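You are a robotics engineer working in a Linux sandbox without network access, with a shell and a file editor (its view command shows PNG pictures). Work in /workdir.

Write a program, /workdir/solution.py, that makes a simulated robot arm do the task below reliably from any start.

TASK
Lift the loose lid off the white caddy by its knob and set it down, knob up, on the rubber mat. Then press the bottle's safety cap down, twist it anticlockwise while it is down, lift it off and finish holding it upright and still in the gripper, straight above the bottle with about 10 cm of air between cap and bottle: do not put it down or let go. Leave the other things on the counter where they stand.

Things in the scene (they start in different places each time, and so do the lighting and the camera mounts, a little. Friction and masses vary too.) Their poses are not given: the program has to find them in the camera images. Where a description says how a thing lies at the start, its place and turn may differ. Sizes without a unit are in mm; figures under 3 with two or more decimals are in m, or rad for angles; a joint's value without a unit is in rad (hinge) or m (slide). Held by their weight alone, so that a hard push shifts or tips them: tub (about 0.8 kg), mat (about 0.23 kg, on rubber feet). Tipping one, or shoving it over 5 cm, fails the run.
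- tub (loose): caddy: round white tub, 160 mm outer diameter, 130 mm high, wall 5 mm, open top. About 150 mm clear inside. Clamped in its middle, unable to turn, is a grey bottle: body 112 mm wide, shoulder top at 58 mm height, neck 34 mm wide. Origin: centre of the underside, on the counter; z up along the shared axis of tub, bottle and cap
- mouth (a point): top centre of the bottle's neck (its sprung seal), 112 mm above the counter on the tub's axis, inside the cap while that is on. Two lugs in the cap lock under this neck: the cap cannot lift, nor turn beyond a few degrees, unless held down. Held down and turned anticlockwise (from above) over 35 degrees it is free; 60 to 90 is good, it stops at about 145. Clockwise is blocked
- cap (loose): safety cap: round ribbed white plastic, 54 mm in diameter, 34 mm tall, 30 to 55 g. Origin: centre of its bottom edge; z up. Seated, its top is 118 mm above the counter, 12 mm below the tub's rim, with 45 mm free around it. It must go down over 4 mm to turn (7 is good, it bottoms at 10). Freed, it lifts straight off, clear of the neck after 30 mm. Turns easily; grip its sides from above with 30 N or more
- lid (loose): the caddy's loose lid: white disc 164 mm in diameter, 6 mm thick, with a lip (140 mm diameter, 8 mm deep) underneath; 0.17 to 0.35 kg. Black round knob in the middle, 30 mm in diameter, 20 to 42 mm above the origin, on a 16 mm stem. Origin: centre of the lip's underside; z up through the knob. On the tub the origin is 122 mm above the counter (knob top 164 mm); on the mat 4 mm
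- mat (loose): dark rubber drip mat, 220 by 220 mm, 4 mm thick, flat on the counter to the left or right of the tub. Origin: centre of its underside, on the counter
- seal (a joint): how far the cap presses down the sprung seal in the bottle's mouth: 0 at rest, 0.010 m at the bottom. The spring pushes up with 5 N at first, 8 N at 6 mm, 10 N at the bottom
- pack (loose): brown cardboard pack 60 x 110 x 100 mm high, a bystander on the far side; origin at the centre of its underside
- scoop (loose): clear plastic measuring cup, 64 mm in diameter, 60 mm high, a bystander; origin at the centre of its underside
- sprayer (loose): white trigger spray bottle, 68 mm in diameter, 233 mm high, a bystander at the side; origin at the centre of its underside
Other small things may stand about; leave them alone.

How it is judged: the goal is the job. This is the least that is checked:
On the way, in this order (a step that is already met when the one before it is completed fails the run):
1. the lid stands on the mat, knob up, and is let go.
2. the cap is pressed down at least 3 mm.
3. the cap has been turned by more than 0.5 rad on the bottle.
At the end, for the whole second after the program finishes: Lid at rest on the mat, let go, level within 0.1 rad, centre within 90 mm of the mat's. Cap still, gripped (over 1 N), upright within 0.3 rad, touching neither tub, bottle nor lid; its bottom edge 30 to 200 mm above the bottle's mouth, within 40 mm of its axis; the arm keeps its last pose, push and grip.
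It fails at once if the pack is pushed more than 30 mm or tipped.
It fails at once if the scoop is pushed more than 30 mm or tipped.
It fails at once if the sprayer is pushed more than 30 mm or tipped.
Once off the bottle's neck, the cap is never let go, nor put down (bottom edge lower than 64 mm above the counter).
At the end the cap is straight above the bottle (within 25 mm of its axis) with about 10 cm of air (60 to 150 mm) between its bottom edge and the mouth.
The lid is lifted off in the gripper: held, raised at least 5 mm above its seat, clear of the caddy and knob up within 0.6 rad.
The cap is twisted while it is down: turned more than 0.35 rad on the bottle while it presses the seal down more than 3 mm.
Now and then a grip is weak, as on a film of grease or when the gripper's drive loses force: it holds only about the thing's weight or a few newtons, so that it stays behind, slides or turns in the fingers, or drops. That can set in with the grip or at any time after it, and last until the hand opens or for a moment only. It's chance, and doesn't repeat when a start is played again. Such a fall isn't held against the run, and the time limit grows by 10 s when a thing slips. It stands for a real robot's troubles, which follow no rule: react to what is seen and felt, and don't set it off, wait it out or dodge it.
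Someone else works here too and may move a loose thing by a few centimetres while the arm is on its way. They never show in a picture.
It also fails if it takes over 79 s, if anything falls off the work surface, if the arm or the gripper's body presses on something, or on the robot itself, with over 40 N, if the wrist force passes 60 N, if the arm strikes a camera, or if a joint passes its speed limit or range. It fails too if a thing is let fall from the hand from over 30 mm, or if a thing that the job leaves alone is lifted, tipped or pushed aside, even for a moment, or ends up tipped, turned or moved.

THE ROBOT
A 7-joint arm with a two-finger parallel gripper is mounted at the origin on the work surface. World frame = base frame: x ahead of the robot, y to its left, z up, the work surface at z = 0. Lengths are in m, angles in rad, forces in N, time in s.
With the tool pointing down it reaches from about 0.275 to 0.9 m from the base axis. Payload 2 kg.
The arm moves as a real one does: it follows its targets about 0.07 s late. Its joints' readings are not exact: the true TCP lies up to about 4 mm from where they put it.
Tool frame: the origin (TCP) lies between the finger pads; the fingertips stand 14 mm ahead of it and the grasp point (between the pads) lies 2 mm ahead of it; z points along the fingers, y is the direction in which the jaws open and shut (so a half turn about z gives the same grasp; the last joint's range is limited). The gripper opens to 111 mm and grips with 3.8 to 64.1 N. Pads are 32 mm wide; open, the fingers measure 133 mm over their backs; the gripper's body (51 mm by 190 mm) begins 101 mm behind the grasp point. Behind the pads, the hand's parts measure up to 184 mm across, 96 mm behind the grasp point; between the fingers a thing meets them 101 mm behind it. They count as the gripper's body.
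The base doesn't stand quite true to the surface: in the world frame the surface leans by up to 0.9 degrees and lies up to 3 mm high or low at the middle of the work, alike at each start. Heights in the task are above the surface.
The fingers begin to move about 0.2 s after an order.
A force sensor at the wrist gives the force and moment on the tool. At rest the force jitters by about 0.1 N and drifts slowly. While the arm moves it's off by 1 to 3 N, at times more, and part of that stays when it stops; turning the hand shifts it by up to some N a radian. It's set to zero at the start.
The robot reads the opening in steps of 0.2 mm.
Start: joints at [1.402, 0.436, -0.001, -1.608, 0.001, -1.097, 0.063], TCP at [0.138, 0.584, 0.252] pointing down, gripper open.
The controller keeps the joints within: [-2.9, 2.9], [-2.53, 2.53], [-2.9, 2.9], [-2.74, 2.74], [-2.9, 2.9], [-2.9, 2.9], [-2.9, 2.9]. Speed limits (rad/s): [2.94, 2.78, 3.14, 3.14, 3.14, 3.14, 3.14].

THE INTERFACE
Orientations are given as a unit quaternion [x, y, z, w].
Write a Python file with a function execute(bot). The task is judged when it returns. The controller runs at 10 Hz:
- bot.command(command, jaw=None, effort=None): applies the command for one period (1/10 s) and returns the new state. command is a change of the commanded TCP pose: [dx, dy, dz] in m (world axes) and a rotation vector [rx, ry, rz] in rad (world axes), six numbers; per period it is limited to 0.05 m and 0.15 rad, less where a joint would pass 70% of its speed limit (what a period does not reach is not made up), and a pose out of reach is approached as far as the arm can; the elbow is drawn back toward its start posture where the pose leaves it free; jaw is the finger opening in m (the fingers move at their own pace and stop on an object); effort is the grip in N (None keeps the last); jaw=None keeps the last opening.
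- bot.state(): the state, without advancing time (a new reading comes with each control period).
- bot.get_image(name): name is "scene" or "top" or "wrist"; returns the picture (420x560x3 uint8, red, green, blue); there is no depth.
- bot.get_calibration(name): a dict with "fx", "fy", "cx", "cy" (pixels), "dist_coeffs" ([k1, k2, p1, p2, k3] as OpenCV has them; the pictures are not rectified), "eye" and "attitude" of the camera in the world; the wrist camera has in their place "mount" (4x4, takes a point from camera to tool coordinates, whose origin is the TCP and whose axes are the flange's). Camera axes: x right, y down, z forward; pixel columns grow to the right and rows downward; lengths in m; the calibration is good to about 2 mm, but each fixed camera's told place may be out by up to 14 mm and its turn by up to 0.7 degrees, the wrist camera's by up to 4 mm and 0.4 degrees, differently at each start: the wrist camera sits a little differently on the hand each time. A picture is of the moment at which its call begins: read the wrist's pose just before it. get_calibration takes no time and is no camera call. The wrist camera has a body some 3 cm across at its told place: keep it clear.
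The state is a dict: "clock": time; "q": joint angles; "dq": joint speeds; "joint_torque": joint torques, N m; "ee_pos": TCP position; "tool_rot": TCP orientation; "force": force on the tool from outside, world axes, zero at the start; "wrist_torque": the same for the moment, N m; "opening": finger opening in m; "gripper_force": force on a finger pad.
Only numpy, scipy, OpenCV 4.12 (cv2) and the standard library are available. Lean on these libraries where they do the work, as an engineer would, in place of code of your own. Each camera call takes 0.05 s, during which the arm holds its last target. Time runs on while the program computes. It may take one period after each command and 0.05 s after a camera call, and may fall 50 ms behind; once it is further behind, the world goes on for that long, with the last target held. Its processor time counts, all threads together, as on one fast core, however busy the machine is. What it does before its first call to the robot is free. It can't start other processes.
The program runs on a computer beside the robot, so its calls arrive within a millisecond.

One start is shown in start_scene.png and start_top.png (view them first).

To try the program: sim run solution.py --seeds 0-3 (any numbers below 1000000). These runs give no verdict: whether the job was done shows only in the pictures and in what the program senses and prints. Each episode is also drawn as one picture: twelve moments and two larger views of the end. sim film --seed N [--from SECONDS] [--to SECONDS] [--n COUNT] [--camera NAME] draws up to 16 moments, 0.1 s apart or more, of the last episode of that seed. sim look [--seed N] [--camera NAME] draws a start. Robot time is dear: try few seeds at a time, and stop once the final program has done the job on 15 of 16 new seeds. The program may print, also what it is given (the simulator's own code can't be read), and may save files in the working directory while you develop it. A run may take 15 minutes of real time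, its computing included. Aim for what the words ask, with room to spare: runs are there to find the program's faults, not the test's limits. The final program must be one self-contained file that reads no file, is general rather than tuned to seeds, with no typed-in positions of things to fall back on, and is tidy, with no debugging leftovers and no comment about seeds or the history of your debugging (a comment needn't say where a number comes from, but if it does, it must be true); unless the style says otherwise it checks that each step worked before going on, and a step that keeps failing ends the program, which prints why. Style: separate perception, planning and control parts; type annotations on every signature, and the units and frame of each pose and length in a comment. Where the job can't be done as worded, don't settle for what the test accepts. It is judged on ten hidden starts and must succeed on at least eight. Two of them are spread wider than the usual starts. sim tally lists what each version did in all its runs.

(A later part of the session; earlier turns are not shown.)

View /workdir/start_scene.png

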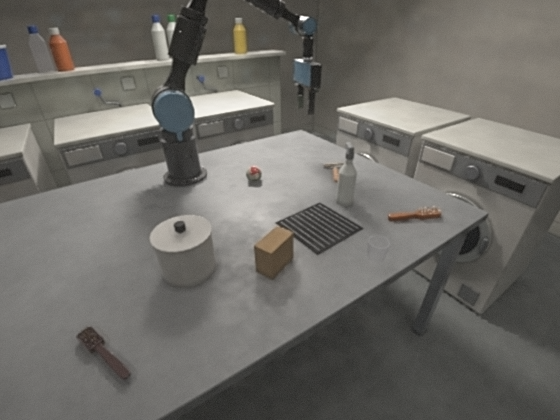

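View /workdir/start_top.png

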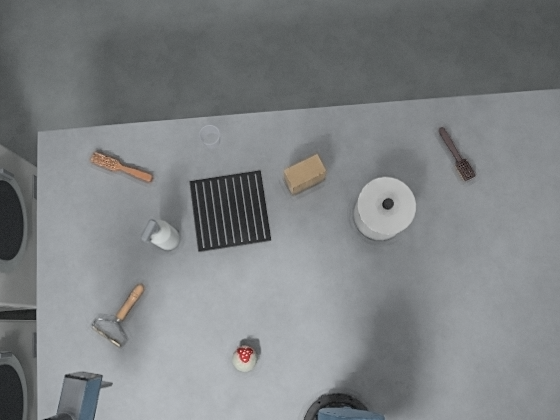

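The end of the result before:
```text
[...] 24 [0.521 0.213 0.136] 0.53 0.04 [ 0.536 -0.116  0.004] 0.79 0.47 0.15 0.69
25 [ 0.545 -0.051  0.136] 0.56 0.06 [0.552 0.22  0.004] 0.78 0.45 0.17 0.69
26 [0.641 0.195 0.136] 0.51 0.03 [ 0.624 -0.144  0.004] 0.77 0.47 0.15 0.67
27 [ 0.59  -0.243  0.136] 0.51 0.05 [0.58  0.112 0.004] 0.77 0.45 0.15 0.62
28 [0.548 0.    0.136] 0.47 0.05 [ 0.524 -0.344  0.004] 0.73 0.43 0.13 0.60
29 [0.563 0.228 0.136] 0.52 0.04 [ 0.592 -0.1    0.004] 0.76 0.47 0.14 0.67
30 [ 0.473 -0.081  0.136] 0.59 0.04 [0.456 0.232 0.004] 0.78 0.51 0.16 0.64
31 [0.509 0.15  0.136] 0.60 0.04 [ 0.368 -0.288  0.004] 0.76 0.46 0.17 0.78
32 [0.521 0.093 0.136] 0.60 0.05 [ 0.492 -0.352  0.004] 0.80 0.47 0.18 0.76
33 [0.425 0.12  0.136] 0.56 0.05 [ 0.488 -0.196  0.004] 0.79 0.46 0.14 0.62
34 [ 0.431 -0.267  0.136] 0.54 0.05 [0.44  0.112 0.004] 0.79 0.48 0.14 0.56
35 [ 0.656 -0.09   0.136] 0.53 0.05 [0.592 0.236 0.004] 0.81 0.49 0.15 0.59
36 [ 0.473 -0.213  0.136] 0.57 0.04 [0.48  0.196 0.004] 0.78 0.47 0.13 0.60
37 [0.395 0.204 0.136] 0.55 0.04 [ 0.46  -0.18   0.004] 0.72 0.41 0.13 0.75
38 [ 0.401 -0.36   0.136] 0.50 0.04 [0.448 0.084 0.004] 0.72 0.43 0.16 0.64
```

```bash
cd /workdir; cat > dev/logger.py <<'E'

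import pickle as _pk
class _Log:
    def __init__(s,b): s.b=b; s.st=[]; s.im=[]
    def state(s): return s.b.state()
    def command(s,c,jaw=None,effort=None):
        r=s.b.command(c,jaw=jaw,effort=effort); s.st.append((np.array(c),jaw,effort,r)); return r
    def get_calibration(s,n): return s.b.get_calibration(n)
    def get_image(s,n):
        st=s.b.state(); i=s.b.get_image(n); s.im.append((n,st,i)); return i
_ex=execute
def execute(bot):
    L=_Log(bot)
    try: _ex(L)
    finally:
        cal={n:bot.get_calibration(n) for n in ("scene","top","wrist")}
        fn='log_%d.pk'%int(cal['top']['eye'][0]*1e6)
        print('LOG',fn)
        _pk.dump((cal,L.st,L.im),open(fn,'wb'))
E
cat > dev/x1.py <<'E'
def execute(bot):
    def fixed(n):
        c=bot.get_calibration(n); return View(shade(bot.get_image(n)),c,c['eye'],Rotation.from_quat(c['attitude']).as_matrix())
    def wrist():
        s=bot.state(); c=bot.get_calibration('wrist'); R=Rotation.from_quat(s['tool_rot']).as_matrix()
        return View(shade(bot.get_image('wrist')),c,s['ee_pos']+R@c['mount'][:3,3],R@c['mount'][:3,:3])
    s=bot.state(); P=[s['ee_pos'].copy(),Rotation.from_quat(s['tool_rot'])]
    def go(p,yaw,T,wait=3,**k):
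        R=Rotation.from_euler('xz',[np.pi,yaw]); d=np.r_[np.array(p)-P[0],(R*P[1].inv()).as_rotvec()]
        u=np.linspace(0,1,int(T*10)+1); u=u*u*(3-2*u)
        for w in np.diff(u): bot.command(d*w,**k)
        for _ in range(wait): s=bot.command(np.zeros(6),**k)
        P[0]=np.array(p);P[1]=R; s=bot.state()
        print('%.1f'%s['clock'],np.round((s['ee_pos']-p)*1e3,2),np.round((Rotation.from_quat(s['tool_rot'])*R.inv()).as_rotvec(),4),s['force'].round(2),round(s['opening'],4),round(s['gripper_force'],1),s['q'].round(2))
    v=fixed('top'); fixed('scene')
    lid=find_lid(v,(.5,0),.5,.136)[0]; mat=find_mat(v,(.5,0),.55)[0]; print(lid,mat)
    go([.2,.56,.34],1.3,1,0)
    go([*lid[:2],.34],1.3,2.5); wrist()
    go([*lid[:2],.24],1.3,1); a=find_lid(wrist(),lid,.15,.136,.001); print(a)
    go([*lid[:2],.24],1.3-np.pi/2,2); b=find_lid(wrist(),lid,.15,.136,.001); print(b)
    go([*lid[:2],.24],1.3-np.pi,2); c=find_lid(wrist(),lid,.15,.136,.001); print(c)
    y=1.3-np.pi/2; t=(a[0]+c[0])[:2]/2
    go([*t,.2],y,2,jaw=.08); wrist()
    go([*t,.157],y,1); wrist()
    go([*t,.157],y,1,jaw=0,effort=40); wrist()
    go([*t,.2],y,1); wrist(); fixed('top'); fixed('scene')
    go([*mat[:2],.2],y,2); wrist(); fixed('top'); fixed('scene')
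    go([*mat[:2],.055],y,1.5); wrist(); fixed('top'); fixed('scene')
    f0=bot.state()['force'][2]
    for i in range(40):
        s=bot.command([0,0,-.0008,0,0,0]); P[0][2]-=.0008
        if s['force'][2]-f0>6: break
    go(P[0].copy(),y,.2); go(P[0].copy(),y,.8,jaw=.08); wrist()
    go([*mat[:2],.22],y,1.5); wrist(); fixed('top'); fixed('scene')
    go([*t,.22],y,2); wrist()
    go([*t,.16],y,1); wrist()
    go([*t,.106],y,1); wrist()
    go([*t,.106],y,1,jaw=0,effort=50); wrist()
    go([*t,.0985],y,1); wrist()
    go([*t,.0985],y+.65,1); wrist()
    go([*t,.0985],y+1.3,1); wrist()
    go([*t,.12],y+1.3,1.5); wrist()
    go([*t,.234],y+1.3,1.5); wrist();fixed('top'); fixed('scene')
E
cat dev/per.py dev/x1.py dev/logger.py > dev/run.py; sim run dev/run.py --seeds 0; ls
```

```text
seed 0: ran (42.23 s, 0.08 s of it while the program computed)
  peaks (forces smoothed over 0.04 s; joint_speed as a share of its limit): {'wrist_N': 8.34, 'joint_speed': 0.35}
  printed:
    [0.584 0.165 0.136] [ 0.604 -0.124  0.004]
    1.2 [ 0.04  0.41 -0.34] [ 0.0018 -0.0008 -0.001 ] [ 0.58 -0.14  0.36] 0.1113 0.0 [ 1.3   0.37 -0.02 -1.49  0.01 -1.28 -0.01]
    4.0 [-0.04  1.45  0.35] [ 0.001  -0.0001  0.0024] [-0.17  0.19 -0.02] 0.1113 0.0 [ 0.42  0.41 -0.12 -1.43  0.05 -1.3  -1.01]
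    5.3 [0.27 0.11 0.14] [0.0005 0.     0.0001] [ 0.03 -0.05 -0.05] 0.1113 0.0 [ 0.39  0.48 -0.08 -1.59  0.04 -1.08 -1.  ]
    (array([0.576, 0.16 , 0.136]), np.float32(0.54341155), np.float32(0.032337897))
    7.7 [ 0.06 -0.06  0.51] [-0.0002 -0.0005 -0.0002] [ 4.12 -6.15 -0.06] 0.1113 0.0 [ 0.51  0.52 -0.26 -1.55  0.15 -1.09  0.49]
    (array([0.573, 0.164, 0.136]), np.float32(0.54110414), np.float32(0.025627784))
    10.0 [ 0.14 -0.07  0.67] [-0.0003  0.     -0.0003] [ -2.27 -10.28  -0.02] 0.1113 0.0 [ 0.57  0.55 -0.35 -1.53  0.2  -1.1   2.01]
    (array([0.577, 0.167, 0.136]), np.float32(0.5337246), np.float32(0.021815332))
    12.4 [-0.13 -0.27  1.04] [-0.0006 -0.0016  0.0005] [ 3.8  -5.86  0.06] 0.08 0.0 [ 0.29  0.47  0.08 -1.69 -0.04 -0.98  0.65]
    13.7 [-0.47 -0.16  0.28] [-0.0005 -0.0001  0.    ] [ 3.76 -6.08  0.02] 0.08 0.0 [ 0.31  0.52  0.04 -1.72 -0.03 -0.89  0.63]
    15.1 [0.13 0.09 0.4 ] [-0.0002 -0.0008  0.0001] [ 3.71 -6.01 -1.07] 0.0293 40.0 [ 0.33  0.53  0.02 -1.72 -0.01 -0.89  0.62]
    16.4 [0.02 0.02 0.71] [-0.0001 -0.0011 -0.    ] [ 3.8  -6.36 -2.83] 0.0293 40.0 [ 0.33  0.48  0.01 -1.67 -0.01 -0.98  0.62]
    18.9 [0.42 1.   0.18] [ 0.0001 -0.0005  0.0018] [ 4.16 -5.95 -2.9 ] 0.0293 40.0 [-0.12  0.52 -0.02 -1.62  0.01 -1.01  0.12]
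    20.8 [0.07 0.17 0.14] [ 0.0001 -0.0004 -0.0003] [ 4.3  -6.12 -2.62] 0.0293 40.0 [-0.13  0.69 -0.01 -1.73  0.01 -0.72  0.12]
    23.6 [ 0.15 -0.04  0.86] [-0.0004 -0.0007 -0.    ] [ 3.3  -5.58  5.25] 0.0293 40.0 [-0.13  0.72 -0.01 -1.73  0.01 -0.69  0.12]
    24.7 [ 0.17 -0.    0.4 ] [-0.0004 -0.001   0.0001] [ 4.11 -6.17 -0.06] 0.08 0.0 [-0.14  0.72 -0.01 -1.73  0.01 -0.69  0.12]
    26.5 [0.16 0.01 0.52] [-0.0003 -0.0009 -0.    ] [ 3.91 -6.25 -0.31] 0.08 0.0 [-0.14  0.49 -0.   -1.6   0.   -1.05  0.13]
    29.0 [ 0.37 -0.83  0.55] [-0.001  -0.0011 -0.0009] [ 4.16 -6.17  0.13] 0.08 0.0 [ 0.32  0.46  0.03 -1.66 -0.02 -1.03  0.63]
    30.3 [-0.24 -0.08  0.13] [-0.0005 -0.0001  0.    ] [ 4.11 -6.22  0.18] 0.08 0.0 [ 0.33  0.53  0.01 -1.71 -0.01 -0.9   0.62]
    31.7 [-0.21 -0.06  0.12] [-0.0005 -0.0001  0.    ] [ 4.04 -6.02  0.13] 0.08 0.0 [ 0.34  0.6   0.   -1.75 -0.   -0.79  0.61]
    33.0 [0.22 0.08 0.44] [-0.0001 -0.0011  0.    ] [ 3.76 -6.29 -0.15] 0.0528 50.0 [ 0.34  0.6  -0.   -1.75  0.   -0.79  0.61]
    34.4 [0.26 0.09 1.03] [-0.0005 -0.0002 -0.    ] [ 1.56 -6.25  7.86] 0.0528 50.0 [ 0.35  0.61 -0.01 -1.75  0.01 -0.78  0.61]
    35.7 [0.73 0.05 0.94] [ 0.0003 -0.0021 -0.0001] [ 2.94 -2.85  7.92] 0.0526 50.0 [ 0.26  0.59  0.12 -1.79 -0.09 -0.77  0.04]
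    37.1 [ 0.94 -0.01  1.1 ] [ 0.0006 -0.0023  0.    ] [ 1.37 -0.63  7.63] 0.0526 50.0 [ 0.2   0.57  0.2  -1.81 -0.15 -0.77 -0.55]
    38.9 [0.31 0.25 1.37] [ 0.0011 -0.002   0.0001] [ 1.67 -0.3  -0.61] 0.0528 50.0 [ 0.27  0.56  0.1  -1.77 -0.07 -0.82 -0.63]
    40.8 [0.01 0.02 0.96] [ 0.0008 -0.0012  0.0001] [ 1.38 -0.12 -0.38] 0.0528 50.0 [ 0.3   0.44  0.05 -1.65 -0.03 -1.06 -0.67]
    LOG log_302927.pk
seed 0 drawn, picture: /workdir/pics/film_2_0.png
1 run
dev
log_302927.pk
m.png
m2.png
pics
start_scene.png
start_top.png
```

```bash
cd /workdir; cat > dev/show.py <<'E'
import sys,pickle,cv2,numpy as np
cal,st,im=pickle.load(open(sys.argv[1],'rb'))
names=sys.argv[2].split(','); t0=float(sys.argv[3]) if len(sys.argv)>3 else 0; t1=float(sys.argv[4]) if len(sys.argv)>4 else 999
I=[]
for n,s,i in im:
    if n in names and t0<=s['clock']<=t1:
        i=i[...,::-1].copy(); cv2.putText(i,'%.1f z=%.3f'%(s['clock'],s['ee_pos'][2]),(5,20),0,.6,(0,255,255),1); I.append(i)
if len(I)>20: I=[I[k] for k in np.linspace(0,len(I)-1,20).astype(int)]
while len(I)%4: I.append(I[0]*0)
cv2.imwrite('m.png',np.vstack([np.hstack(I[r:r+4]) for r in range(0,len(I),4)]))
E
cat > dev/tr.py <<'E'
import sys,pickle,numpy as np
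from scipy.spatial.transform import Rotation as R
np.set_printoptions(precision=2,suppress=True,linewidth=200)
cal,st,im=pickle.load(open(sys.argv[1],'rb'))
for c,j,e,s in st:
    if float(sys.argv[2])<=s['clock']<=float(sys.argv[3]):
        m=R.from_quat(s['tool_rot']).as_matrix()
        print('%.2f'%s['clock'],'c',c[:3]*1e3,'p',(s['ee_pos']*1e3).round(1),'yaw %.2f'%np.arctan2(m[1,0],m[0,0]),'F',s['force'],'Mz %.3f'%s['wrist_torque'][2],'o %.1f g %.1f'%(s['opening']*1e3,s['gripper_force']))
E
python3 dev/show.py log_302927.pk top,scene; mv m.png m2.png; python3 dev/show.py log_302927.pk wrist; python3 dev/tr.py log_302927.pk 13.7 16.5;python3 dev/tr.py log_302927.pk 20.8 24.7; python3 dev/tr.py log_302927.pk 31.7 41
```

View /workdir/m.png

View /workdir/m2.png

```text
13.73 c [0. 0. 0.] p [576.  163.3 157.3] yaw -0.27 F [ 3.76 -6.08  0.02] Mz -0.068 o 80.0 g 0.0
13.88 c [0. 0. 0.] p [576.4 163.5 157.6] yaw -0.27 F [ 3.74 -6.1   0.01] Mz -0.071 o 80.0 g 0.0
13.98 c [0. 0. 0.] p [576.5 163.5 157.5] yaw -0.27 F [ 3.65 -6.01  0.31] Mz -0.067 o 80.0 g 0.0
14.08 c [0. 0. 0.] p [576.6 163.5 157.4] yaw -0.27 F [ 3.72 -5.96  0.18] Mz -0.067 o 62.1 g 0.0
14.18 c [0. 0. 0.] p [576.6 163.6 157.4] yaw -0.27 F [ 3.77 -5.96  0.11] Mz -0.065 o 34.5 g 0.0
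14.28 c [0. 0. 0.] p [576.6 163.6 157.4] yaw -0.27 F [ 3.46 -6.07 -0.1 ] Mz -0.060 o 29.3 g 40.0
14.38 c [0. 0. 0.] p [576.6 163.6 157.4] yaw -0.27 F [ 3.28 -6.19 -0.01] Mz -0.059 o 29.3 g 40.0
14.48 c [0. 0. 0.] p [576.6 163.6 157.4] yaw -0.27 F [ 3.34 -6.14 -0.12] Mz -0.058 o 29.3 g 40.0
14.58 c [0. 0. 0.] p [576.6 163.6 157.4] yaw -0.27 F [ 3.45 -6.08 -0.37] Mz -0.061 o 29.3 g 40.0
14.68 c [0. 0. 0.] p [576.6 163.6 157.4] yaw -0.27 F [ 3.43 -6.12 -0.47] Mz -0.057 o 29.3 g 40.0
14.78 c [0. 0. 0.] p [576.6 163.6 157.4] yaw -0.27 F [ 3.51 -6.13 -0.57] Mz -0.063 o 29.3 g 40.0
14.88 c [0. 0. 0.] p [576.6 163.6 157.4] yaw -0.27 F [ 3.57 -6.17 -0.82] Mz -0.064 o 29.3 g 40.0
14.98 c [0. 0. 0.] p [576.6 163.6 157.4] yaw -0.27 F [ 3.67 -6.1  -0.93] Mz -0.062 o 29.3 g 40.0
15.08 c [0. 0. 0.] p [576.6 163.6 157.4] yaw -0.27 F [ 3.71 -6.01 -1.07] Mz -0.054 o 29.3 g 40.0
15.23 c [0.  0.  1.2] p [576.4 163.6 157.5] yaw -0.27 F [ 4.   -5.99 -2.86] Mz -0.063 o 29.3 g 40.0
15.33 c [0.   0.   3.27] p [575.8 163.4 158.4] yaw -0.27 F [ 3.58 -5.97 -3.69] Mz -0.062 o 29.3 g 40.0
15.43 c [0.   0.   4.82] p [575.8 163.3 162.1] yaw -0.27 F [ 4.21 -6.36 -3.49] Mz -0.055 o 29.3 g 40.0
15.53 c [0.   0.   5.85] p [576.3 163.5 168.3] yaw -0.27 F [ 3.74 -6.58 -3.29] Mz -0.062 o 29.3 g 40.0
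15.63 c [0.   0.   6.36] p [576.6 163.6 175.4] yaw -0.27 F [ 4.66 -6.35 -2.82] Mz -0.067 o 29.3 g 40.0
15.73 c [0.   0.   6.36] p [576.7 163.6 182.1] yaw -0.27 F [ 5.16 -5.93 -2.53] Mz -0.065 o 29.3 g 40.0
15.83 c [0.   0.   5.85] p [576.7 163.6 188.3] yaw -0.27 F [ 4.33 -5.9  -2.79] Mz -0.067 o 29.3 g 40.0
15.93 c [0.   0.   4.82] p [576.7 163.6 193.7] yaw -0.27 F [ 4.19 -5.85 -3.19] Mz -0.061 o 29.3 g 40.0
16.03 c [0.   0.   3.27] p [576.7 163.6 197.8] yaw -0.27 F [ 4.53 -6.22 -2.46] Mz -0.062 o 29.3 g 40.0
16.13 c [0.  0.  1.2] p [576.8 163.6 200.2] yaw -0.27 F [ 4.1  -6.05 -2.8 ] Mz -0.054 o 29.3 g 40.0
16.23 c [0. 0. 0.] p [576.6 163.6 200.6] yaw -0.27 F [ 4.05 -6.1  -3.04] Mz -0.065 o 29.3 g 40.0
16.33 c [0. 0. 0.] p [576.5 163.5 200.7] yaw -0.27 F [ 3.96 -6.14 -2.84] Mz -0.067 o 29.3 g 40.0
16.43 c [0. 0. 0.] p [576.5 163.5 200.7] yaw -0.27 F [ 3.8  -6.36 -2.83] Mz -0.055 o 29.3 g 40.0
20.83 c [0. 0. 0.] p [ 604.1 -123.8   55.1] yaw -0.27 F [ 4.3  -6.12 -2.62] Mz -0.071 o 29.3 g 40.0
21.08 c [ 0.   0.  -0.8] p [ 604.1 -123.8   55.1] yaw -0.27 F [ 4.32 -6.25 -2.88] Mz -0.063 o 29.3 g 40.0
21.18 c [ 0.   0.  -0.8] p [ 604.4 -123.9   55. ] yaw -0.27 F [ 4.19 -6.04 -2.72] Mz -0.066 o 29.3 g 40.0
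21.28 c [ 0.   0.  -0.8] p [ 604.6 -123.9   54.6] yaw -0.27 F [ 4.22 -5.67 -2.47] Mz -0.060 o 29.3 g 40.0
21.38 c [ 0.   0.  -0.8] p [ 604.5 -123.9   53.6] yaw -0.27 F [ 3.97 -5.85 -2.59] Mz -0.062 o 29.3 g 40.0
21.48 c [ 0.   0.  -0.8] p [ 604.3 -123.9   52.3] yaw -0.27 F [ 3.94 -5.92 -2.91] Mz -0.066 o 29.3 g 40.0
21.58 c [ 0.   0.  -0.8] p [ 604.1 -123.9   51.2] yaw -0.27 F [ 3.98 -5.77 -3.2 ] Mz -0.065 o 29.3 g 40.0
21.68 c [ 0.   0.  -0.8] p [ 604.1 -123.9   50.3] yaw -0.27 F [ 4.23 -5.73 -3.19] Mz -0.056 o 29.3 g 40.0
21.78 c [ 0.   0.  -0.8] p [ 604.1 -123.9   49.5] yaw -0.27 F [ 4.41 -5.58 -2.93] Mz -0.068 o 29.3 g 40.0
21.88 c [ 0.   0.  -0.8] p [ 604.1 -124.    48.7] yaw -0.27 F [ 4.22 -6.   -2.62] Mz -0.055 o 29.3 g 40.0
21.98 c [ 0.   0.  -0.8] p [ 604.1 -124.    47.9] yaw -0.27 F [ 3.91 -5.97 -2.76] Mz -0.059 o 29.3 g 40.0
22.08 c [ 0.   0.  -0.8] p [ 604.1 -124.    47.1] yaw -0.27 F [ 4.19 -6.11 -2.57] Mz -0.054 o 29.3 g 40.0
22.18 c [ 0.   0.  -0.8] p [ 604.1 -124.    46.3] yaw -0.27 F [ 4.12 -5.99 -3.06] Mz -0.068 o 29.3 g 40.0
22.28 c [ 0.   0.  -0.8] p [ 604.1 -124.    45.5] yaw -0.27 F [ 4.   -5.93 -2.87] Mz -0.055 o 29.3 g 40.0
22.38 c [ 0.   0.  -0.8] p [ 604.1 -124.    44.7] yaw -0.27 F [ 4.1  -5.73 -2.86] Mz -0.060 o 29.3 g 40.0
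22.48 c [ 0.   0.  -0.8] p [ 604.1 -124.    43.9] yaw -0.27 F [ 3.93 -6.06 -2.7 ] Mz -0.057 o 29.3 g 40.0
22.58 c [ 0.   0.  -0.8] p [ 604.1 -123.9   43.1] yaw -0.27 F [ 4.02 -6.01 -2.79] Mz -0.059 o 29.3 g 40.0
22.68 c [ 0.   0.  -0.8] p [ 604.1 -124.    42.3] yaw -0.27 F [ 4.04 -6.26 -2.85] Mz -0.066 o 29.3 g 40.0
22.78 c [ 0.   0.  -0.8] p [ 604.1 -124.    41.5] yaw -0.27 F [ 4.17 -6.16 -3.13] Mz -0.072 o 29.3 g 40.0
22.88 c [ 0.   0.  -0.8] p [ 604.1 -124.    40.6] yaw -0.27 F [ 4.28 -5.66 -2.81] Mz -0.060 o 29.3 g 40.0
22.98 c [ 0.   0.  -0.8] p [ 604.1 -124.    39.9] yaw -0.27 F [ 3.81 -6.06 -2.94] Mz -0.067 o 29.3 g 40.0
23.08 c [ 0.   0.  -0.8] p [ 604.  -124.    39.2] yaw -0.27 F [ 2.74 -5.6   6.23] Mz -0.070 o 29.3 g 40.0
23.18 c [0. 0. 0.] p [ 604.1 -124.1   39. ] yaw -0.27 F [ 3.12 -5.66  5.35] Mz -0.062 o 29.3 g 40.0
23.28 c [0. 0. 0.] p [ 604.1 -124.    39.1] yaw -0.27 F [ 3.2  -5.68  5.37] Mz -0.063 o 29.3 g 40.0
23.38 c [0. 0. 0.] p [ 604.1 -124.1   39.1] yaw -0.27 F [ 3.25 -5.66  5.32] Mz -0.055 o 29.3 g 40.0
23.48 c [0. 0. 0.] p [ 604.1 -124.1   39.1] yaw -0.27 F [ 3.29 -5.63  5.31] Mz -0.050 o 29.3 g 40.0
23.58 c [0. 0. 0.] p [ 604.1 -124.    39.1] yaw -0.27 F [ 3.3  -5.58  5.25] Mz -0.056 o 29.3 g 40.0
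23.68 c [0. 0. 0.] p [ 604.1 -124.1   39. ] yaw -0.27 F [ 2.75 -5.81  5.73] Mz -0.064 o 29.3 g 40.0
23.78 c [0. 0. 0.] p [ 604.1 -124.1   39. ] yaw -0.27 F [ 2.83 -5.85  5.73] Mz -0.070 o 29.3 g 40.0
23.88 c [0. 0. 0.] p [ 604.5 -124.1   38.9] yaw -0.27 F [ 4.22 -6.29 -0.  ] Mz -0.054 o 47.2 g 0.0
23.98 c [0. 0. 0.] p [ 604.4 -124.1   38.8] yaw -0.27 F [ 4.06 -6.32  0.  ] Mz -0.062 o 72.8 g 0.0
24.08 c [0. 0. 0.] p [ 604.3 -124.1   38.7] yaw -0.27 F [ 4.14 -6.31 -0.19] Mz -0.079 o 79.1 g 0.0
24.18 c [0. 0. 0.] p [ 604.2 -124.    38.6] yaw -0.27 F [ 4.1  -6.27 -0.15] Mz -0.056 o 79.9 g 0.0
24.28 c [0. 0. 0.] p [ 604.2 -124.    38.6] yaw -0.27 F [ 4.26 -6.19 -0.13] Mz -0.065 o 80.0 g 0.0
24.38 c [0. 0. 0.] p [ 604.2 -124.    38.6] yaw -0.27 F [ 4.13 -6.38 -0.17] Mz -0.068 o 80.0 g 0.0
24.48 c [0. 0. 0.] p [ 604.2 -124.    38.6] yaw -0.27 F [ 4.15 -6.29 -0.29] Mz -0.061 o 80.0 g 0.0
24.58 c [0. 0. 0.] p [ 604.2 -124.    38.6] yaw -0.27 F [ 4.22 -6.28 -0.09] Mz -0.068 o 80.0 g 0.0
24.68 c [0. 0. 0.] p [ 604.2 -124.    38.6] yaw -0.27 F [ 4.11 -6.17 -0.06] Mz -0.067 o 80.0 g 0.0
31.83 c [0. 0. 0.] p [576.3 163.5 106.2] yaw -0.27 F [ 4.11 -5.98  0.05] Mz -0.062 o 80.0 g 0.0
31.93 c [0. 0. 0.] p [576.2 163.4 106.2] yaw -0.27 F [ 4.06 -6.09  0.03] Mz -0.070 o 80.0 g 0.0
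32.03 c [0. 0. 0.] p [576.2 163.4 106.2] yaw -0.27 F [ 4.12 -6.05  0.21] Mz -0.067 o 62.1 g 0.0
32.13 c [0. 0. 0.] p [576.4 163.5 106.4] yaw -0.27 F [ 4.12 -6.02 -0.28] Mz -0.064 o 52.8 g 50.0
32.23 c [0. 0. 0.] p [576.5 163.5 106.5] yaw -0.27 F [ 4.09 -6.07 -0.41] Mz -0.069 o 52.8 g 50.0
32.33 c [0. 0. 0.] p [576.6 163.6 106.6] yaw -0.27 F [ 4.05 -6.13 -0.41] Mz -0.057 o 52.8 g 50.0
32.43 c [0. 0. 0.] p [576.7 163.6 106.7] yaw -0.27 F [ 4.04 -6.16 -0.4 ] Mz -0.067 o 52.8 g 50.0
32.53 c [0. 0. 0.] p [576.7 163.6 106.7] yaw -0.27 F [ 4.02 -6.15 -0.49] Mz -0.075 o 52.8 g 50.0
32.63 c [0. 0. 0.] p [576.7 163.6 106.8] yaw -0.27 F [ 4.06 -6.39 -0.79] Mz -0.069 o 52.8 g 50.0
32.73 c [0. 0. 0.] p [576.7 163.6 106.7] yaw -0.27 F [ 3.9  -6.27 -0.25] Mz -0.069 o 52.8 g 50.0
32.83 c [0. 0. 0.] p [576.7 163.6 106.6] yaw -0.27 F [ 3.83 -6.32 -0.22] Mz -0.069 o 52.8 g 50.0
32.93 c [0. 0. 0.] p [576.7 163.6 106.5] yaw -0.27 F [ 3.8  -6.4  -0.16] Mz -0.062 o 52.8 g 50.0
33.03 c [0. 0. 0.] p [576.7 163.6 106.4] yaw -0.27 F [ 3.76 -6.29 -0.15] Mz -0.058 o 52.8 g 50.0
33.18 c [ 0.    0.   -0.21] p [576.7 163.6 106.4] yaw -0.27 F [ 4.02 -6.07  0.02] Mz -0.064 o 52.8 g 50.0
33.28 c [ 0.    0.   -0.57] p [576.7 163.6 106.2] yaw -0.27 F [ 3.07 -5.76  4.69] Mz -0.069 o 52.8 g 50.0
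33.38 c [ 0.    0.   -0.84] p [576.7 163.6 105.9] yaw -0.27 F [ 3.02 -5.87  4.87] Mz -0.067 o 52.8 g 50.0
33.48 c [ 0.    0.   -1.02] p [576.7 163.6 105. ] yaw -0.27 F [ 1.75 -5.93  5.24] Mz -0.061 o 52.8 g 50.0
33.58 c [ 0.    0.   -1.11] p [576.7 163.6 103.8] yaw -0.27 F [ 1.65 -6.28  5.55] Mz -0.067 o 52.8 g 50.0
33.68 c [ 0.    0.   -1.11] p [576.7 163.6 102.7] yaw -0.27 F [ 1.87 -6.21  6.3 ] Mz -0.059 o 52.8 g 50.0
33.78 c [ 0.    0.   -1.02] p [576.7 163.6 101.6] yaw -0.27 F [ 1.72 -6.33  6.7 ] Mz -0.063 o 52.8 g 50.0
33.88 c [ 0.    0.   -0.84] p [576.8 163.6 100.8] yaw -0.27 F [ 1.58 -6.48  7.41] Mz -0.060 o 52.8 g 50.0
33.98 c [ 0.    0.   -0.57] p [576.8 163.6 100. ] yaw -0.27 F [ 1.38 -6.36  7.69] Mz -0.062 o 52.8 g 50.0
34.08 c [ 0.    0.   -0.21] p [576.8 163.6  99.6] yaw -0.27 F [ 1.47 -6.3   7.86] Mz -0.056 o 52.8 g 50.0
34.18 c [0. 0. 0.] p [576.8 163.6  99.5] yaw -0.27 F [ 1.36 -6.16  7.79] Mz -0.059 o 52.8 g 50.0
34.28 c [0. 0. 0.] p [576.8 163.6  99.5] yaw -0.27 F [ 1.42 -6.16  7.94] Mz -0.075 o 52.8 g 50.0
34.38 c [0. 0. 0.] p [576.8 163.6  99.5] yaw -0.27 F [ 1.56 -6.25  7.86] Mz -0.066 o 52.8 g 50.0
34.53 c [0. 0. 0.] p [576.8 163.6  99.5] yaw -0.26 F [ 1.71 -6.03  8.02] Mz -0.099 o 52.6 g 50.0
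34.63 c [0. 0. 0.] p [576.9 163.6  98.9] yaw -0.23 F [ 2.79 -6.28  8.15] Mz -0.103 o 52.6 g 50.0
34.73 c [0. 0. 0.] p [577.  163.8  98.4] yaw -0.17 F [ 3.84 -6.47  8.7 ] Mz -0.114 o 52.6 g 50.0
34.83 c [0. 0. 0.] p [577.1 163.9  98.4] yaw -0.09 F [ 3.69 -4.56  8.77] Mz -0.110 o 52.6 g 50.0
34.93 c [0. 0. 0.] p [577.2 163.9  98.6] yaw -0.00 F [ 3.33 -4.4   7.61] Mz -0.094 o 52.6 g 50.0
35.03 c [0. 0. 0.] p [577.2 163.8  98.6] yaw 0.09 F [ 3.92 -4.26  7.36] Mz -0.099 o 52.6 g 50.0
35.13 c [0. 0. 0.] p [577.2 163.8  98.7] yaw 0.19 F [ 4.   -4.84  8.43] Mz -0.085 o 52.6 g 50.0
35.23 c [0. 0. 0.] p [577.2 163.7  98.7] yaw 0.27 F [ 3.33 -3.53  8.47] Mz -0.084 o 52.6 g 50.0
35.33 c [0. 0. 0.] p [577.2 163.6  98.7] yaw 0.33 F [ 2.95 -3.06  8.49] Mz -0.073 o 52.6 g 50.0
35.43 c [0. 0. 0.] p [577.2 163.6  98.7] yaw 0.36 F [ 2.65 -3.28  7.92] Mz -0.063 o 52.6 g 50.0
35.53 c [0. 0. 0.] p [577.2 163.5  98.7] yaw 0.38 F [ 3.26 -2.58  8.19] Mz -0.065 o 52.6 g 50.0
35.63 c [0. 0. 0.] p [577.2 163.5  99. ] yaw 0.38 F [ 3.4  -2.5   7.83] Mz -0.067 o 52.6 g 50.0
35.73 c [0. 0. 0.] p [577.2 163.6  99.4] yaw 0.38 F [ 2.94 -2.85  7.92] Mz -0.074 o 52.6 g 50.0
35.88 c [0. 0. 0.] p [577.2 163.6  99.5] yaw 0.39 F [ 3.03 -3.53  7.96] Mz -0.075 o 52.6 g 50.0
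35.98 c [0. 0. 0.] p [577.3 163.6  99.4] yaw 0.42 F [ 1.9  -3.51  8.43] Mz -0.075 o 52.6 g 50.0
36.08 c [0. 0. 0.] p [577.3 163.7  98.7] yaw 0.48 F [ 2.61 -2.96  8.45] Mz -0.070 o 52.6 g 50.0
36.18 c [0. 0. 0.] p [577.2 163.7  98.4] yaw 0.56 F [ 1.83 -3.02  7.96] Mz -0.076 o 52.6 g 50.0
36.28 c [0. 0. 0.] p [577.2 163.7  98.4] yaw 0.65 F [ 1.69 -2.78  7.79] Mz -0.055 o 52.6 g 50.0
36.38 c [0. 0. 0.] p [577.2 163.6  98.5] yaw 0.74 F [ 0.87 -2.19  7.57] Mz -0.060 o 52.6 g 50.0
36.48 c [0. 0. 0.] p [577.3 163.6  98.5] yaw 0.84 F [ 1.77 -1.54  8.07] Mz -0.058 o 52.6 g 50.0
36.58 c [0. 0. 0.] p [577.4 163.6  98.6] yaw 0.92 F [ 0.82 -0.84  8.41] Mz -0.054 o 52.6 g 50.0
36.68 c [0. 0. 0.] p [577.4 163.5  98.5] yaw 0.98 F [ 0.5  -1.05  7.65] Mz -0.043 o 52.6 g 50.0
36.78 c [0. 0. 0.] p [577.5 163.5  98.6] yaw 1.02 F [ 0.41 -1.1   8.17] Mz -0.043 o 52.6 g 50.0
36.88 c [0. 0. 0.] p [577.4 163.4  98.8] yaw 1.03 F [1.66 0.1  8.13] Mz -0.039 o 52.6 g 50.0
36.98 c [0. 0. 0.] p [577.4 163.5  99.3] yaw 1.03 F [1.43 0.07 7.99] Mz -0.030 o 52.6 g 50.0
37.08 c [0. 0. 0.] p [577.4 163.5  99.6] yaw 1.03 F [ 1.37 -0.63  7.63] Mz -0.034 o 52.6 g 50.0
37.23 c [0.   0.   0.27] p [577.4 163.5  99.6] yaw 1.03 F [ 1.42 -1.22  7.69] Mz -0.043 o 52.6 g 50.0
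37.33 c [0.   0.   0.77] p [577.4 163.5  99.9] yaw 1.03 F [ 0.97 -0.53  7.44] Mz -0.040 o 52.6 g 50.0
37.43 c [0.   0.   1.19] p [577.4 163.5 100.6] yaw 1.03 F [ 1.35 -1.01  7.1 ] Mz -0.039 o 52.6 g 50.0
37.53 c [0.   0.   1.54] p [577.4 163.5 101.5] yaw 1.03 F [ 1.68 -1.16  6.5 ] Mz -0.022 o 52.6 g 50.0
37.63 c [0.  0.  1.8] p [577.4 163.5 102.5] yaw 1.03 F [ 1.91 -1.12  5.81] Mz -0.025 o 52.6 g 50.0
37.73 c [0.   0.   1.99] p [577.3 163.5 104.2] yaw 1.03 F [ 2.16 -0.98  5.56] Mz -0.021 o 52.6 g 50.0
37.83 c [0.   0.   2.11] p [577.3 163.5 106.2] yaw 1.03 F [ 2.41 -0.65  4.38] Mz -0.005 o 52.8 g 50.0
37.93 c [0.   0.   2.15] p [576.  163.3 108. ] yaw 1.03 F [ 1.46 -1.35 -0.46] Mz -0.006 o 52.8 g 50.0
38.03 c [0.   0.   2.11] p [576.  163.2 110.5] yaw 1.03 F [ 1.14 -0.73 -0.64] Mz -0.013 o 52.8 g 50.0
38.13 c [0.   0.   1.99] p [576.4 163.3 113.2] yaw 1.03 F [ 1.4  -1.37 -0.71] Mz -0.006 o 52.8 g 50.0
38.23 c [0.  0.  1.8] p [576.6 163.4 115.5] yaw 1.03 F [ 2.07 -1.78 -0.31] Mz -0.003 o 52.8 g 50.0
38.33 c [0.   0.   1.54] p [576.6 163.5 117.3] yaw 1.03 F [ 2.39 -1.21 -0.58] Mz -0.011 o 52.8 g 50.0
38.43 c [0.   0.   1.19] p [576.6 163.5 118.7] yaw 1.03 F [ 2.12 -1.68 -0.37] Mz 0.000 o 52.8 g 50.0
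38.53 c [0.   0.   0.77] p [576.6 163.6 119.7] yaw 1.03 F [ 1.9  -0.98 -0.33] Mz -0.007 o 52.8 g 50.0
38.63 c [0.   0.   0.27] p [576.6 163.6 120.4] yaw 1.03 F [ 1.45 -0.52 -0.5 ] Mz -0.010 o 52.8 g 50.0
38.73 c [0. 0. 0.] p [576.6 163.9 120.8] yaw 1.03 F [ 1.6  -0.03 -0.59] Mz -0.007 o 52.8 g 50.0
38.83 c [0. 0. 0.] p [576.7 163.8 121.2] yaw 1.03 F [ 1.45 -0.22 -0.41] Mz -0.002 o 52.8 g 50.0
38.93 c [0. 0. 0.] p [576.8 163.8 121.4] yaw 1.03 F [ 1.67 -0.3  -0.61] Mz -0.018 o 52.8 g 50.0
39.08 c [0.   0.   1.45] p [576.5 163.7 121.2] yaw 1.03 F [ 1.34  0.04 -0.6 ] Mz -0.011 o 52.8 g 50.0
39.18 c [0.   0.   4.09] p [576.  163.4 122.4] yaw 1.03 F [ 0.76  0.14 -0.93] Mz -0.011 o 52.8 g 50.0
39.28 c [0.   0.   6.32] p [575.8 163.2 126.8] yaw 1.03 F [ 1.3  -0.6  -0.99] Mz -0.017 o 52.8 g 50.0
39.38 c [0.   0.   8.14] p [576.2 163.4 134.8] yaw 1.03 F [ 1.37 -0.12 -0.37] Mz 0.002 o 52.8 g 50.0
39.48 c [0.   0.   9.56] p [576.6 163.6 144.6] yaw 1.03 F [ 0.34 -0.31 -0.41] Mz -0.008 o 52.8 g 50.0
39.58 c [ 0.    0.   10.57] p [576.7 163.6 155.1] yaw 1.03 F [ 1.22 -0.3  -0.48] Mz -0.007 o 52.8 g 50.0
39.68 c [ 0.    0.   11.18] p [576.7 163.6 166. ] yaw 1.03 F [1.87 0.17 0.03] Mz -0.007 o 52.8 g 50.0
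39.78 c [ 0.    0.   11.38] p [576.7 163.6 177.2] yaw 1.03 F [ 0.87 -1.18 -0.75] Mz -0.005 o 52.8 g 50.0
39.88 c [ 0.    0.   11.18] p [576.7 163.6 188.5] yaw 1.03 F [ 1.9  -1.03 -0.35] Mz -0.005 o 52.8 g 50.0
39.98 c [ 0.    0.   10.57] p [576.7 163.6 199.4] yaw 1.03 F [ 1.17  0.21 -0.89] Mz -0.019 o 52.8 g 50.0
40.08 c [0.   0.   9.56] p [576.7 163.6 209.5] yaw 1.03 F [ 0.75 -0.72 -0.89] Mz -0.017 o 52.8 g 50.0
40.18 c [0.   0.   8.14] p [576.7 163.6 218.4] yaw 1.03 F [ 1.8  -0.28 -0.22] Mz -0.013 o 52.8 g 50.0
40.28 c [0.   0.   6.32] p [576.7 163.6 225.7] yaw 1.03 F [1.57 0.27 0.05] Mz -0.004 o 52.8 g 50.0
40.38 c [0.   0.   4.09] p [576.7 163.6 231. ] yaw 1.03 F [ 1.18 -0.14 -0.07] Mz -0.016 o 52.8 g 50.0
40.48 c [0.   0.   1.45] p [576.7 163.6 233.9] yaw 1.03 F [ 1.75 -0.36  0.07] Mz -0.009 o 52.8 g 50.0
40.58 c [0. 0. 0.] p [576.6 163.6 234.5] yaw 1.03 F [ 1.48 -0.08 -0.37] Mz -0.010 o 52.8 g 50.0
40.68 c [0. 0. 0.] p [576.5 163.5 234.7] yaw 1.03 F [ 1.55 -0.32 -0.29] Mz -0.013 o 52.8 g 50.0
40.78 c [0. 0. 0.] p [576.5 163.5 235. ] yaw 1.03 F [ 1.38 -0.12 -0.38] Mz -0.005 o 52.8 g 50.0
```

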